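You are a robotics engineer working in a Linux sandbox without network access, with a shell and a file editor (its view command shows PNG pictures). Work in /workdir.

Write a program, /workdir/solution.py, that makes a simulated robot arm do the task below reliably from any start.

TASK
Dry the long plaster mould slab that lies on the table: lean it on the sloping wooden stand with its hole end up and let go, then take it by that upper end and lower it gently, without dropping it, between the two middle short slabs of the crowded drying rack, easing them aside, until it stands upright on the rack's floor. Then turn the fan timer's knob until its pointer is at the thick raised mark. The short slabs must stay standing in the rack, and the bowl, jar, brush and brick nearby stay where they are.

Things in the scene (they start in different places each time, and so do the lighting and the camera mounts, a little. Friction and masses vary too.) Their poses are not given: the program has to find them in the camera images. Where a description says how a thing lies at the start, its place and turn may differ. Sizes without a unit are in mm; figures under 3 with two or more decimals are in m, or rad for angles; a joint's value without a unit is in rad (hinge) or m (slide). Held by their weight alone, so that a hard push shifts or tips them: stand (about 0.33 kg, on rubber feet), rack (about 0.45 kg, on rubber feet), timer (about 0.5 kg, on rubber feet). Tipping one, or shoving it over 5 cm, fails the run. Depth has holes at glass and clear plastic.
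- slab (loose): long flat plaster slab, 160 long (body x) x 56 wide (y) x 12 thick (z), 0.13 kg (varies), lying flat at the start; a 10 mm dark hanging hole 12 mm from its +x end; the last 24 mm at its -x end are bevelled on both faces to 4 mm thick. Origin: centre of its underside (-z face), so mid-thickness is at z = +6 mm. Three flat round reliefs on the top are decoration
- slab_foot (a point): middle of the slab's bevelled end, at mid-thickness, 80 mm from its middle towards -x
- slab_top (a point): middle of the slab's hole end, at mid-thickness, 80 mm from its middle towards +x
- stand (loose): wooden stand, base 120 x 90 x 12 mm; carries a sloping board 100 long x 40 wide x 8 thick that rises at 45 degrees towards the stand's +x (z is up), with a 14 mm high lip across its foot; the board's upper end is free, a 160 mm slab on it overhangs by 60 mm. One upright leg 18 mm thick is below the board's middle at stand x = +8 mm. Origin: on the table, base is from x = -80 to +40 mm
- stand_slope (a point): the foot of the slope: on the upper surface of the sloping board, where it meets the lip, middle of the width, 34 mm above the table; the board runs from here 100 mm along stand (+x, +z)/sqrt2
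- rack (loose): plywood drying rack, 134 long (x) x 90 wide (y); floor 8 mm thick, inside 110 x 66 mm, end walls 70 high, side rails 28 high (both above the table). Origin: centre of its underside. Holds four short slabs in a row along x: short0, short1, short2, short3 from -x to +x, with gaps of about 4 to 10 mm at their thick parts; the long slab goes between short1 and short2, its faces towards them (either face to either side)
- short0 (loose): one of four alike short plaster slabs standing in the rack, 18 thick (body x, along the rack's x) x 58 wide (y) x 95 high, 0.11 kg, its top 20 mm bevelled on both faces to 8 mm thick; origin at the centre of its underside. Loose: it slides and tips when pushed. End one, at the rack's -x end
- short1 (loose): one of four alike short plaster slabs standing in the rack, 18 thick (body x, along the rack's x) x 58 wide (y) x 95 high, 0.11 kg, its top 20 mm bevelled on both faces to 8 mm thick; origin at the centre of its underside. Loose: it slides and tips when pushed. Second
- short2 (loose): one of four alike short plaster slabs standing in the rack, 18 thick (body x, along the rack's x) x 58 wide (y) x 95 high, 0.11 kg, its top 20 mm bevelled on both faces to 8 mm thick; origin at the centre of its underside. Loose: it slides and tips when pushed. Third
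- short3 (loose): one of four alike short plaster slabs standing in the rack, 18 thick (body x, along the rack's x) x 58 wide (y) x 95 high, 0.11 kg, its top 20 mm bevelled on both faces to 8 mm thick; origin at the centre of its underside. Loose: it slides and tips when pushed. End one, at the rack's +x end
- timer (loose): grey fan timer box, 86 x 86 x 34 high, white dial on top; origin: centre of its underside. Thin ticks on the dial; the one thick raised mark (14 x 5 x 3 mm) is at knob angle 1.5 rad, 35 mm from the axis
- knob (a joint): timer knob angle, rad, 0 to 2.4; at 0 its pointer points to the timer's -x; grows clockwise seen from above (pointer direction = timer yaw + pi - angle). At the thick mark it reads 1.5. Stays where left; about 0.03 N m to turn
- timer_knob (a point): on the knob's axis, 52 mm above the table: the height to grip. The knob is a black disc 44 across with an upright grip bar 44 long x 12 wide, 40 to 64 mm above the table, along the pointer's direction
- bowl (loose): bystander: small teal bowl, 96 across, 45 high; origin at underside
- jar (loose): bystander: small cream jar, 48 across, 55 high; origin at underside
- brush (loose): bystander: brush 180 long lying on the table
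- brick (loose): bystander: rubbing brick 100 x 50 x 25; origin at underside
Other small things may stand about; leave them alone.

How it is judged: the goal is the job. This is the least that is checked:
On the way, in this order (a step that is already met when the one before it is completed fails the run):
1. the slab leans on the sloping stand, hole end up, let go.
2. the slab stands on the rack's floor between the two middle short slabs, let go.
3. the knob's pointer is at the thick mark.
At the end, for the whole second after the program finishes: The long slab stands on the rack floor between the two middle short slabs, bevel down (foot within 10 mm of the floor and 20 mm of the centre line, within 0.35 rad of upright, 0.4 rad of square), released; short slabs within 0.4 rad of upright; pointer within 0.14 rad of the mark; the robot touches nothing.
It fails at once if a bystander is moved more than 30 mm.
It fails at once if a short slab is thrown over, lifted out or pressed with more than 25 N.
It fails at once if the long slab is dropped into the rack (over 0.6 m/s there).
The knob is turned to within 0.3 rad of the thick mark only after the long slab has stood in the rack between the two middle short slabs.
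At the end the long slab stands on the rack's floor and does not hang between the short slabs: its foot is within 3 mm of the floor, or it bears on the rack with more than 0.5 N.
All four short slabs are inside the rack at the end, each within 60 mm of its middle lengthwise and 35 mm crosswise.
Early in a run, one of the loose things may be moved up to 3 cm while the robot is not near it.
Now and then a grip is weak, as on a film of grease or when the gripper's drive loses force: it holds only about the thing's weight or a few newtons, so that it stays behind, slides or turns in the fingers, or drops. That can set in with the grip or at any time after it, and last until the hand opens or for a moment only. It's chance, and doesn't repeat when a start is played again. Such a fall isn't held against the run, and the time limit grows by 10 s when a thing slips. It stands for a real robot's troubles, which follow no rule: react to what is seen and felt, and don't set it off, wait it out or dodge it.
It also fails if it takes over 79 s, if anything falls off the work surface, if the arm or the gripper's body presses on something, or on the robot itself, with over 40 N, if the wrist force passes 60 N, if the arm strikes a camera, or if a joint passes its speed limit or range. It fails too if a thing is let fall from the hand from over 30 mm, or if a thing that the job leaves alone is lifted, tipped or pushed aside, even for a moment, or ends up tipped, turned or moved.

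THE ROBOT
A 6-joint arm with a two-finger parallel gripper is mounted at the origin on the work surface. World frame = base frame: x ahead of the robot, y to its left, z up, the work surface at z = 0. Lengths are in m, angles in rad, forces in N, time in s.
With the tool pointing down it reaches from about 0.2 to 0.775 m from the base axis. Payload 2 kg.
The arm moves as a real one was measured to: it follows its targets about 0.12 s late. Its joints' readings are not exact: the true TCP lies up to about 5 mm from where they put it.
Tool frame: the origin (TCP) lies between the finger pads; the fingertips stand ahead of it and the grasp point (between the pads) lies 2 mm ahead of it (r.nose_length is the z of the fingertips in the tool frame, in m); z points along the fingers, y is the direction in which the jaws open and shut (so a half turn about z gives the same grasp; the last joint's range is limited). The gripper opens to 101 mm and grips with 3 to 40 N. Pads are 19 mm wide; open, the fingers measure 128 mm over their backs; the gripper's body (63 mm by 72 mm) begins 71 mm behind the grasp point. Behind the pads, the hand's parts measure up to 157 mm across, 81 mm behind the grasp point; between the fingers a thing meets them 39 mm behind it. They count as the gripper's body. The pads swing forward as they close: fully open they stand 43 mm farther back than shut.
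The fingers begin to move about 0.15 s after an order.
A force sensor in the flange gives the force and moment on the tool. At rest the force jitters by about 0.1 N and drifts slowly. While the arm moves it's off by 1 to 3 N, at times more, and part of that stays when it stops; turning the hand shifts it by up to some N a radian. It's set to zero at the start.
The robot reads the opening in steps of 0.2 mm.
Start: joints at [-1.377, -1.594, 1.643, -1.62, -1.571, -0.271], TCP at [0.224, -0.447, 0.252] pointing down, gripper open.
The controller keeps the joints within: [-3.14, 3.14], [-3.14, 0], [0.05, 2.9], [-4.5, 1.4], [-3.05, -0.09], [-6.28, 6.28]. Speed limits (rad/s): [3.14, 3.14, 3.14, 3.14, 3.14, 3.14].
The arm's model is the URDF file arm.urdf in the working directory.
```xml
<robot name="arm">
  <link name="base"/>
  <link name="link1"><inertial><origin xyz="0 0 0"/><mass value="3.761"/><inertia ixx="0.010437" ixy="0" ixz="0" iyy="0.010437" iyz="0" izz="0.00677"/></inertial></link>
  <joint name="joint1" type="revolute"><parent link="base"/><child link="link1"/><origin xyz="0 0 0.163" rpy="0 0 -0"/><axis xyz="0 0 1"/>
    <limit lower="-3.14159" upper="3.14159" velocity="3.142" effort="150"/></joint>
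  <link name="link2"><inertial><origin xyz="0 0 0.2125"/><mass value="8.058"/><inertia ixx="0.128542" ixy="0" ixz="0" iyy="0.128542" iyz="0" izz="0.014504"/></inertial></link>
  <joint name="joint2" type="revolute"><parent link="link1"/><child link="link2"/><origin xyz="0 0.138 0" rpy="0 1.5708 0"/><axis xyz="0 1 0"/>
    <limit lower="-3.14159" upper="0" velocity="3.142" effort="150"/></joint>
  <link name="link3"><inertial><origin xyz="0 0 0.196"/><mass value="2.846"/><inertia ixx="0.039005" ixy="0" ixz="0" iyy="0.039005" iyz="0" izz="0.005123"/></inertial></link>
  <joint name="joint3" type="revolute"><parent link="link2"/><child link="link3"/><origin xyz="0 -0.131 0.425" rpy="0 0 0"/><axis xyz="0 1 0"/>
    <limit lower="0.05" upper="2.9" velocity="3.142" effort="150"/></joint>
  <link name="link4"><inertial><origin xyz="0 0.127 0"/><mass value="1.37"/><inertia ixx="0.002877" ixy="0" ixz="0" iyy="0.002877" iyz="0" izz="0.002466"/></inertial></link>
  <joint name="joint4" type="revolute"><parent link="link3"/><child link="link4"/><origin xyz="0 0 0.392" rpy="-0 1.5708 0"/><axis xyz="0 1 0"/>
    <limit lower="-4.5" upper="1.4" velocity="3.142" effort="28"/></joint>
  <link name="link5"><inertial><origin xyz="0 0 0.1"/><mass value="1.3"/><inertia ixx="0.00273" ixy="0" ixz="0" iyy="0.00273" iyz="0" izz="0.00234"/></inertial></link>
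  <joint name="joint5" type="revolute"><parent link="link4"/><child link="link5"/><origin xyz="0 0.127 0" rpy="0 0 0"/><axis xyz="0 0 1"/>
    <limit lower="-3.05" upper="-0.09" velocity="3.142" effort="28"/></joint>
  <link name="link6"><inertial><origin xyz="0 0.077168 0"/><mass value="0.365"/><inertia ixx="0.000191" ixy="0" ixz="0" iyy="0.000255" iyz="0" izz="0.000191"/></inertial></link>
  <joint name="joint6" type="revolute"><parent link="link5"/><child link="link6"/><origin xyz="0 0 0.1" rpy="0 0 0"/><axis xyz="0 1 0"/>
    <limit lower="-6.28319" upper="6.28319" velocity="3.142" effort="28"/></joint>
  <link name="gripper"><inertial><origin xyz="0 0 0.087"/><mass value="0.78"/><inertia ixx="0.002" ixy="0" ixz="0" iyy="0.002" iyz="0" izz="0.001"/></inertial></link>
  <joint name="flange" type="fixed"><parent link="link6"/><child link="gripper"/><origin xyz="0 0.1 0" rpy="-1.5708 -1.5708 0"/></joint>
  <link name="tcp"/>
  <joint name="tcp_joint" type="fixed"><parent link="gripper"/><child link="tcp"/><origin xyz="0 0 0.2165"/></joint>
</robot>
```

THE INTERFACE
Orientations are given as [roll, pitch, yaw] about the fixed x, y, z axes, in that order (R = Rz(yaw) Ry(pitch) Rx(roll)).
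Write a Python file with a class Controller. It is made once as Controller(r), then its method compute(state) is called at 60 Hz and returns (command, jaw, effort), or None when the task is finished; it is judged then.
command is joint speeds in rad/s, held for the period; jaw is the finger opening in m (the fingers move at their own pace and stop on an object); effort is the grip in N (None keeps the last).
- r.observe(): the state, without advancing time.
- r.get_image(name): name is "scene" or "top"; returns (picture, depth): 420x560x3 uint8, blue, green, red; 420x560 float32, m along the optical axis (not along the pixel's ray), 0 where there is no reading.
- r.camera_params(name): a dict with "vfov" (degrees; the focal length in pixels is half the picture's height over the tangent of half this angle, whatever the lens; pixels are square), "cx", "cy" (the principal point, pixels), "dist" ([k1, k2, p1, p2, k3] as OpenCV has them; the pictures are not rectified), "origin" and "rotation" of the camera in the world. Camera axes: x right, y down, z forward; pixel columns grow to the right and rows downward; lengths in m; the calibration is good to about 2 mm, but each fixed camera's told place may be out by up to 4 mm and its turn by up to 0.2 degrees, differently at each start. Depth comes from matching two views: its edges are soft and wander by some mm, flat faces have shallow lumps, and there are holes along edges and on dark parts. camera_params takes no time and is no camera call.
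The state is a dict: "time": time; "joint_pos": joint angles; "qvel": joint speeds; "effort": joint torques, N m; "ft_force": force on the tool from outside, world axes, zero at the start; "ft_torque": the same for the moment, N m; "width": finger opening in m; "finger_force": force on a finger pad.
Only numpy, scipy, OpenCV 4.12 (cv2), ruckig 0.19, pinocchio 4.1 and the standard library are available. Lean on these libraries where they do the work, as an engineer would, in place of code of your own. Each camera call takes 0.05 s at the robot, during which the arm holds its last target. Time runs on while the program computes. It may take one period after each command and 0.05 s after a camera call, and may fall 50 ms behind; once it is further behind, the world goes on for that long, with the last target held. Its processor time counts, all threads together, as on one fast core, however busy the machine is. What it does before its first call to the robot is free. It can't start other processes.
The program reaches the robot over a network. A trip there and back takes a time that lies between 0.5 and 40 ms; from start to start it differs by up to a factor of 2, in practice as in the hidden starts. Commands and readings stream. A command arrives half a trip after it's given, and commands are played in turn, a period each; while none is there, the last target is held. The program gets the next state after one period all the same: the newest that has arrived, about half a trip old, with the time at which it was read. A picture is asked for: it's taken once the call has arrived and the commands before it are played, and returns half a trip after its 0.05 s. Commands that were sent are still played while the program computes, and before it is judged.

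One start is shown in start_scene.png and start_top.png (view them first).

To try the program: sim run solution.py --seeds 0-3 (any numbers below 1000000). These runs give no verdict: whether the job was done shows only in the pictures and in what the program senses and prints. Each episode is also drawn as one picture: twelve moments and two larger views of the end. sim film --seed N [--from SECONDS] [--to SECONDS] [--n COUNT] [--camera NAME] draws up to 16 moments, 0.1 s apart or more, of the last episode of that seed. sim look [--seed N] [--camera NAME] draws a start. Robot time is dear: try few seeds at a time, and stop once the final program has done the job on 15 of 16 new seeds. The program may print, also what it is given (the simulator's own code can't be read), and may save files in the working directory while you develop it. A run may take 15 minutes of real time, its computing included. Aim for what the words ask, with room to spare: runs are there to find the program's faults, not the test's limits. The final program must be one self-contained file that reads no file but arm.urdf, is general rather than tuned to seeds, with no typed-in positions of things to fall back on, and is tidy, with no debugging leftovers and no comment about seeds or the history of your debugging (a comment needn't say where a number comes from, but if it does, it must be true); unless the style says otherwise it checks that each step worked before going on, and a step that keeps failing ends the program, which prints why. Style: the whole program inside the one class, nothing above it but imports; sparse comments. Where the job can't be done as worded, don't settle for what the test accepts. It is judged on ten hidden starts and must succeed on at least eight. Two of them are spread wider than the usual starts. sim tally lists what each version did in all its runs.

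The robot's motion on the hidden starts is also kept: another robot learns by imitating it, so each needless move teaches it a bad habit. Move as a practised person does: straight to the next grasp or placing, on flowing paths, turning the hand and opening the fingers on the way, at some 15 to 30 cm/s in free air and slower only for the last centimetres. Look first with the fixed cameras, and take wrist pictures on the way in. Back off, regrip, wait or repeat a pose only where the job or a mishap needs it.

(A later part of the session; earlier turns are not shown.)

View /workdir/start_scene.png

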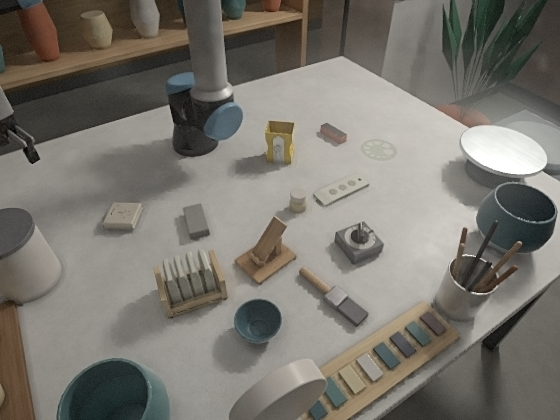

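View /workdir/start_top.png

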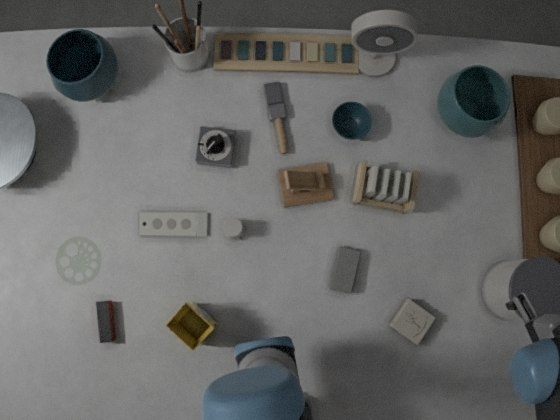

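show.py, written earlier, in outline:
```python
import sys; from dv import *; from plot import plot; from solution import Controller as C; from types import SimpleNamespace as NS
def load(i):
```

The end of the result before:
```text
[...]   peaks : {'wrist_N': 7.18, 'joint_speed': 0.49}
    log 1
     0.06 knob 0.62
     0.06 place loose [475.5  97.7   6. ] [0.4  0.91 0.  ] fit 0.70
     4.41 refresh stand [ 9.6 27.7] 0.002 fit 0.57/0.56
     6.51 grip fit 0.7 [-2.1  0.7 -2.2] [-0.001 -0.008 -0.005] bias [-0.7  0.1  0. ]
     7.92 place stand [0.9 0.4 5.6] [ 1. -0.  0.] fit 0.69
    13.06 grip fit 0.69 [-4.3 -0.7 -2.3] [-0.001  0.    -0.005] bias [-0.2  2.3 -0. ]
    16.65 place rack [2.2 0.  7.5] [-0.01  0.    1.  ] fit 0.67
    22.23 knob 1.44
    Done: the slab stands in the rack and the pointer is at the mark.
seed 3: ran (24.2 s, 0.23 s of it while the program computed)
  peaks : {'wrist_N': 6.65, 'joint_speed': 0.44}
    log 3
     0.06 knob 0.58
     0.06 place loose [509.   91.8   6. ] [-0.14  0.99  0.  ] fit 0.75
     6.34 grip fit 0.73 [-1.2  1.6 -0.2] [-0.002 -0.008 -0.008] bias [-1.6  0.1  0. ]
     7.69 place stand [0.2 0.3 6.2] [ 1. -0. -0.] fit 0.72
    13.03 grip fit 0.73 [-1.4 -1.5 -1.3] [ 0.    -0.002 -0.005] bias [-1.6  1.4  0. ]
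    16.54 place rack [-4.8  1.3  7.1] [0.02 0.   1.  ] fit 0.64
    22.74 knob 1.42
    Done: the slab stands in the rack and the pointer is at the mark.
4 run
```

```bash
cd /workdir; python show.py 4; python - <<'E'
from show import *
ims=[]
for i in (1,2,3,4):
    c,L,lk=load(i); setim(c,lk[-1]); ims.append(tile(c,c.cameras[1],[('timer',pin.SE3(lk[-1]['fits'][-1][1]))],8,25))
cv2.imwrite('c.png',grid(ims,4))
E
```

View /workdir/a.png

View /workdir/b.png

View /workdir/c.png

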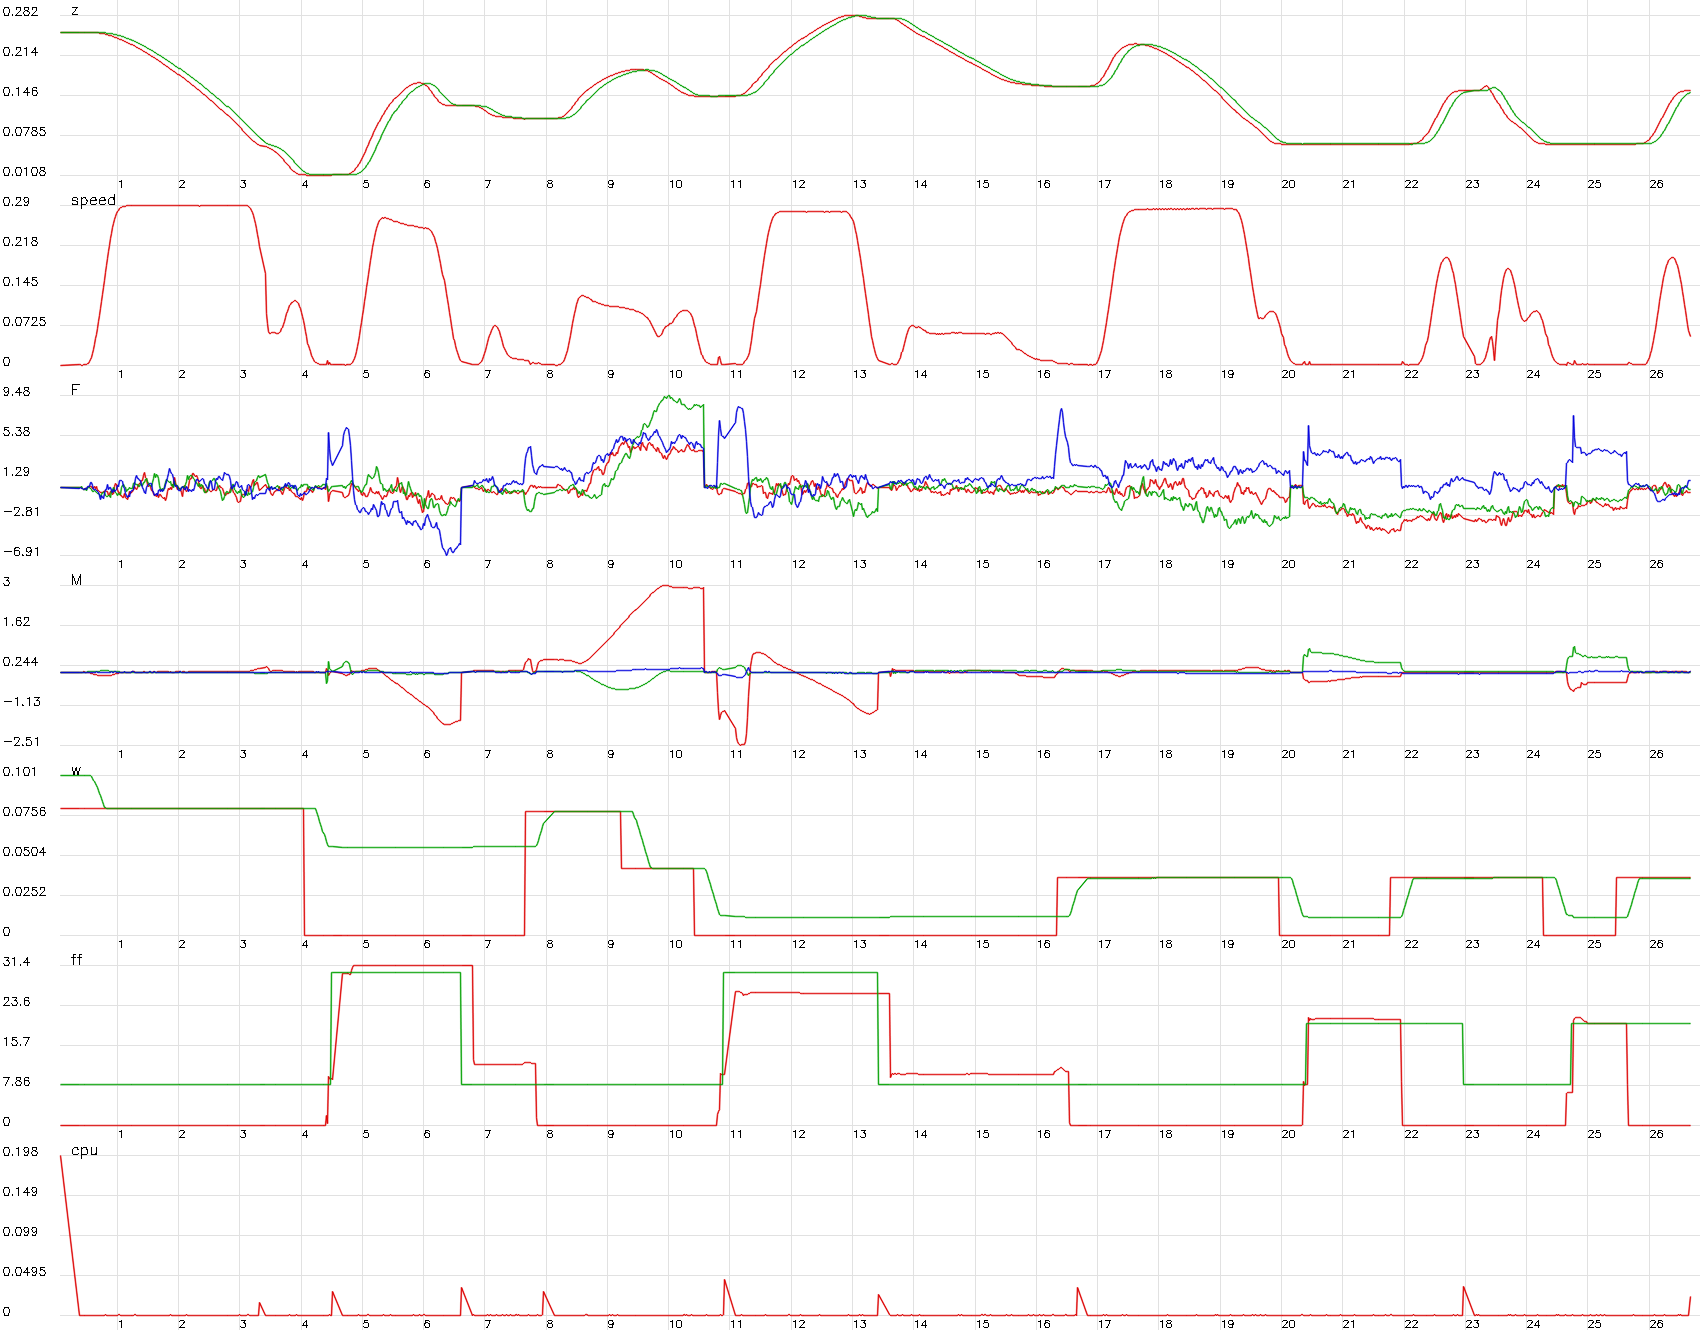

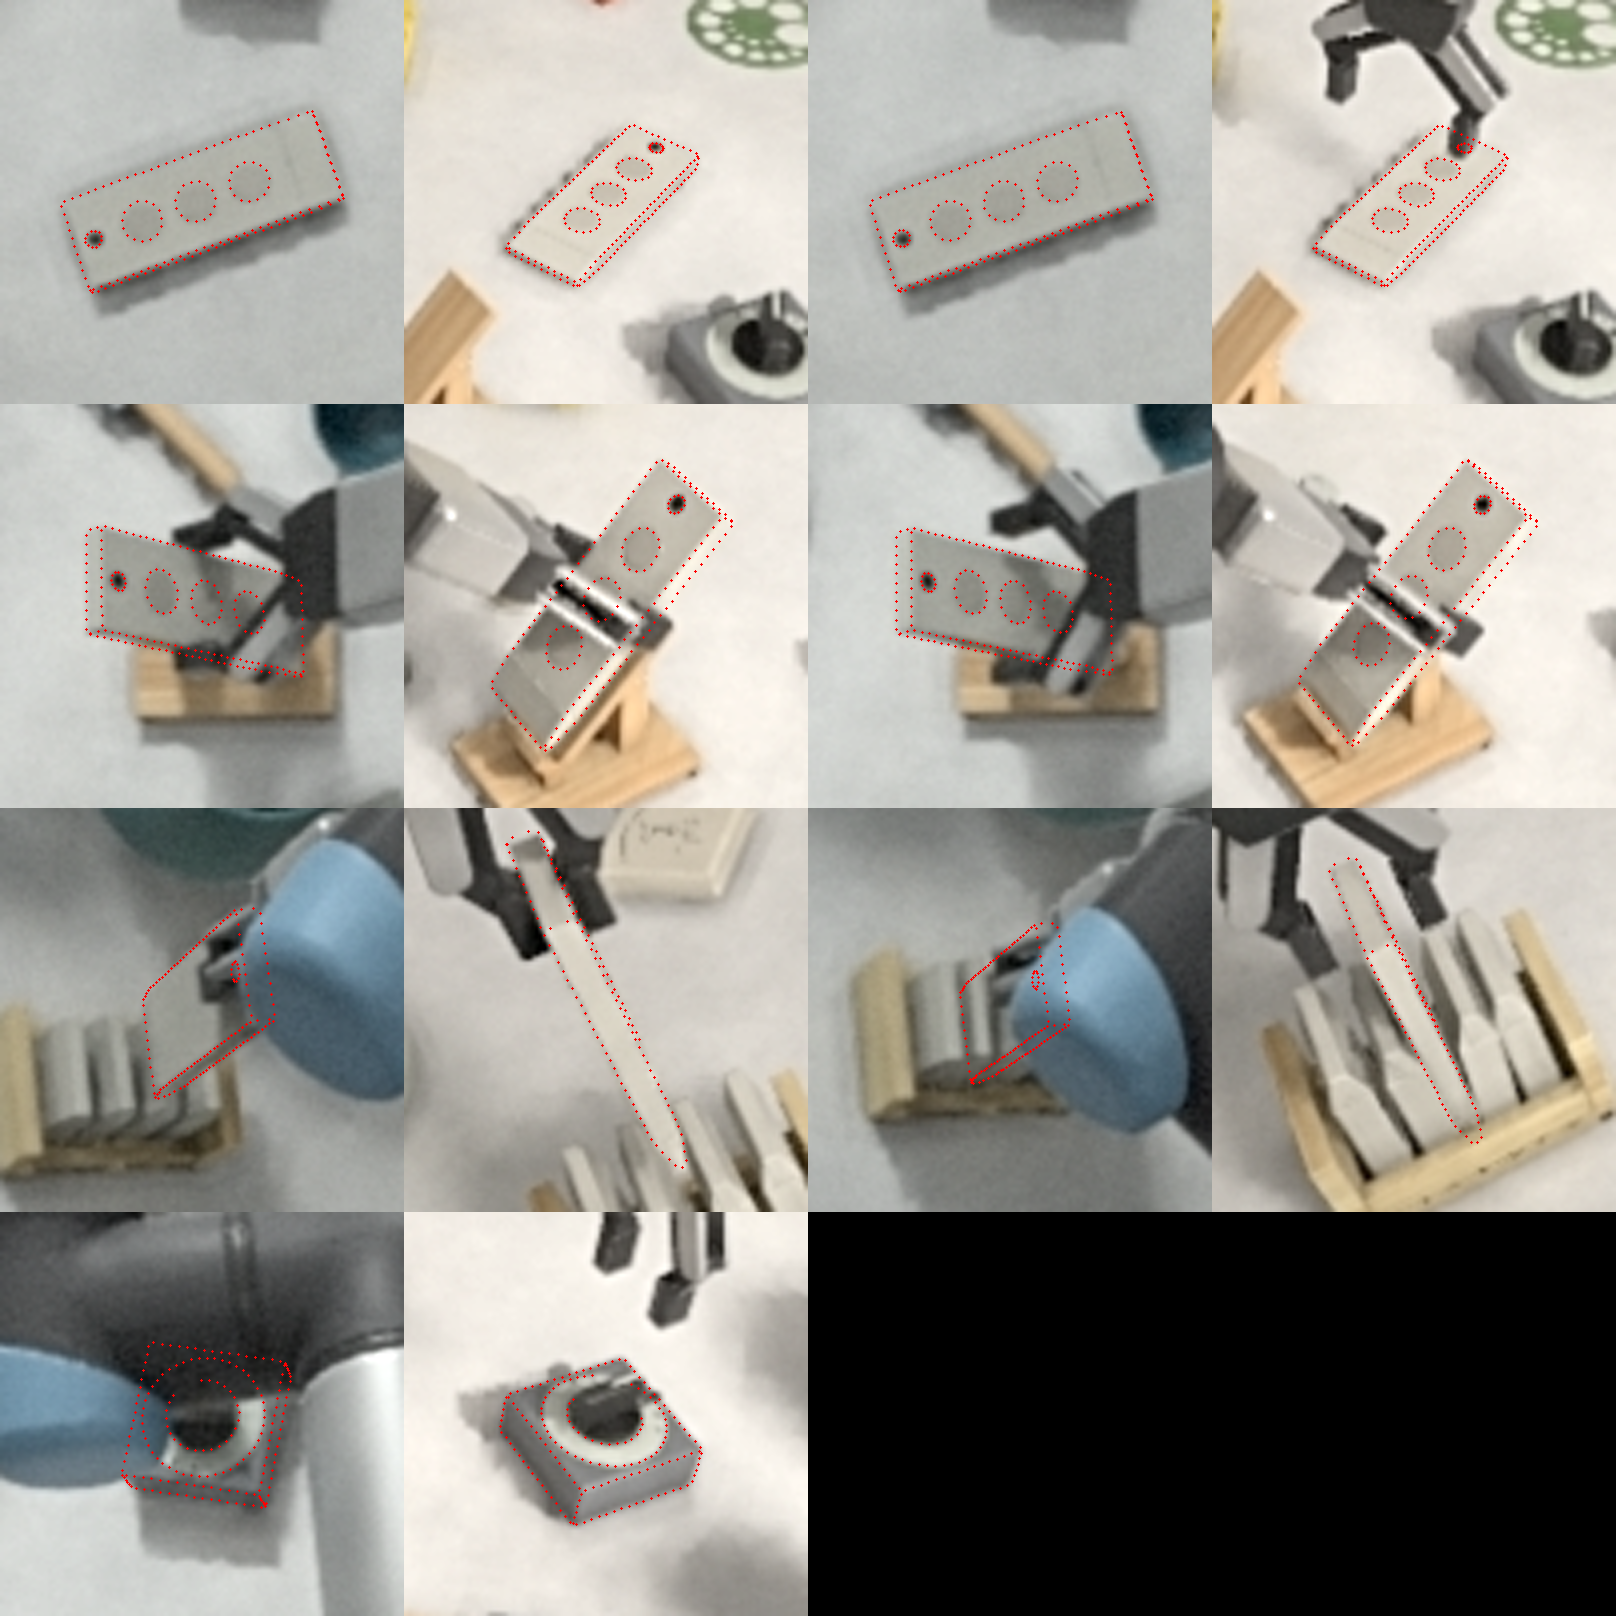

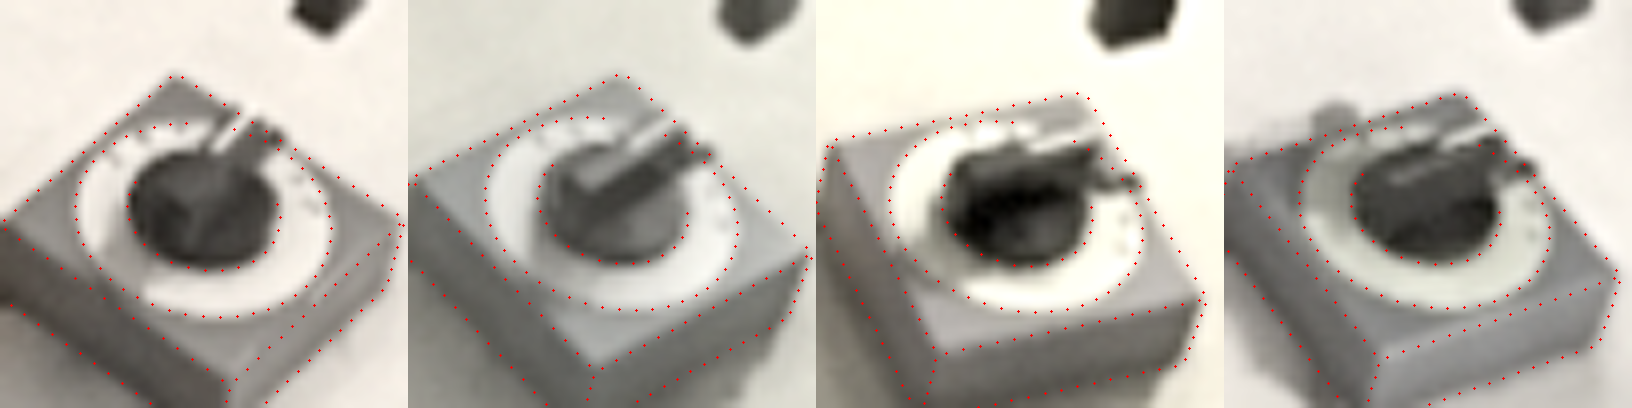

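```bash
cd /workdir; cat > t4.py <<'E'
from show import *
from itertools import product
def ka(c,z,cams):
    timer,angles,line=c.things['timer'],np.arange(-.1,2.5,.01),0
    for radius in (.005,.009,.013,.017):
        side=np.arctan2(.004,radius)
        fl=[c.dial_shades(timer,angles+s,np.hypot(.004,radius),z) for s in(-side,side)]
        line=line+np.nansum((c.dial_shades(timer,angles,radius,z)-np.maximum(*fl))[cams],0)
    from scipy import ndimage
    line=ndimage.gaussian_filter1d(line,4); return angles[line.argmax()],line.max()
zs=(.0625,.0635,.0645,.0655,.0665)
for i in(1,2,3,4):
    c,L,lk=load(i); setim(c,lk[-1]); c.things={'timer':pin.SE3(lk[-1]['fits'][-1][1])}
    c.shapes['bar']=c.shape([c.box((-22,22),(-6,6),(40,64))])
    T=c.things['timer']; b=c.align('bar',T*c.pose(rpy=(0,0,-1.42)),(0,0,0,0,0,.2))
    print([np.round(ka(c,z,[1]),2) for z in zs], -pin.log3(T.actInv(b[0]).rotation)[2],b[1])
D=[]
for k in range(24):
    c=C(R(k)); c.survey(); a=ka(c,.0645,[0])[0]
    c.shapes['bar']=c.shape([c.box((-22,22),(-6,6),(40,64))]); T=c.things['timer']; b=c.align('bar',T*c.pose(rpy=(0,0,-a)),(0,0,0,0,0,.2))
    D.append([ka(c,z,[1])[0]-ka(c,z,[0])[0] for z in zs]+[ka(c,z,[1])[1] for z in zs]+[-pin.log3(T.actInv(b[0]).rotation)[2]-a])
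print(np.mean(D,0).round(3),np.std(D,0).round(3))
rng=np.random.default_rng(0)
for n,j in(('slab',1),('stand',2),('stand',3),('rack',5),('timer',7)):
    bad=0
    for i in(1,2,3,4):
        c,L,lk=load(i); setim(c,lk[0]); c.fits={n:c.align(n,pin.SE3(lk[0]['things'][n]),(.002,.002,0,0,0,.02))[1]}
        if i==1 and n=='stand': c.fits[n]=.56
        setim(c,lk[j]); T=pin.SE3(lk[j]['things'][n]); c.terrain=np.zeros(c.MAP_SHAPE)
        for _ in range(25):
            a=rng.uniform(0,7); d=rng.uniform(.003,.031); c.things={n:T*c.pose((d*np.cos(a),d*np.sin(a),0),(0,0,rng.uniform(-.15,.15)*rng.integers(2)))}
            c.refresh(n,c.cameras[1:] if n=='slab' else None); e=np.linalg.norm(c.things[n].translation-T.translation)
            if e>.0015: bad+=1; print(n,i,round(d*1e3),round(e*1e3,1))
    print(n,j,bad)
E
OMP_NUM_THREADS=1 python t4.py
```

```text
[array([1.4 , 1.23]), array([1.42, 1.22]), array([1.45, 1.3 ]), array([1.48, 1.33]), array([1.52, 1.22])] 1.4598908288359569 0.4525646922462344
[array([1.39, 0.64]), array([1.42, 0.64]), array([1.46, 0.66]), array([1.5 , 0.64]), array([1.54, 0.59])] 1.4260301646349003 0.5459693784710946
[array([1.32, 0.48]), array([1.37, 0.55]), array([1.42, 0.61]), array([1.47, 0.65]), array([1.52, 0.67])] 1.3950468197462318 0.5041820389584171
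[array([1.32, 0.84]), array([1.37, 0.94]), array([1.42, 1.02]), array([1.48, 1.  ]), array([1.53, 0.95])] 1.3935948999718943 0.5758508656693889
[ 0.011  0.005 -0.002 -0.009 -0.014  1.107  1.152  1.184  1.197  1.185
 -0.028] [0.071 0.054 0.043 0.033 0.033 0.479 0.483 0.485 0.48  0.47  0.031]
slab 3 8 1.5
slab 3 8 1.5
slab 3 9 1.6
slab 4 6 2.4
slab 4 19 1.5
slab 4 5 2.7
slab 1 6
stand 2 0
stand 1 9 1.7
stand 3 1
rack 5 0
timer 7 0
```

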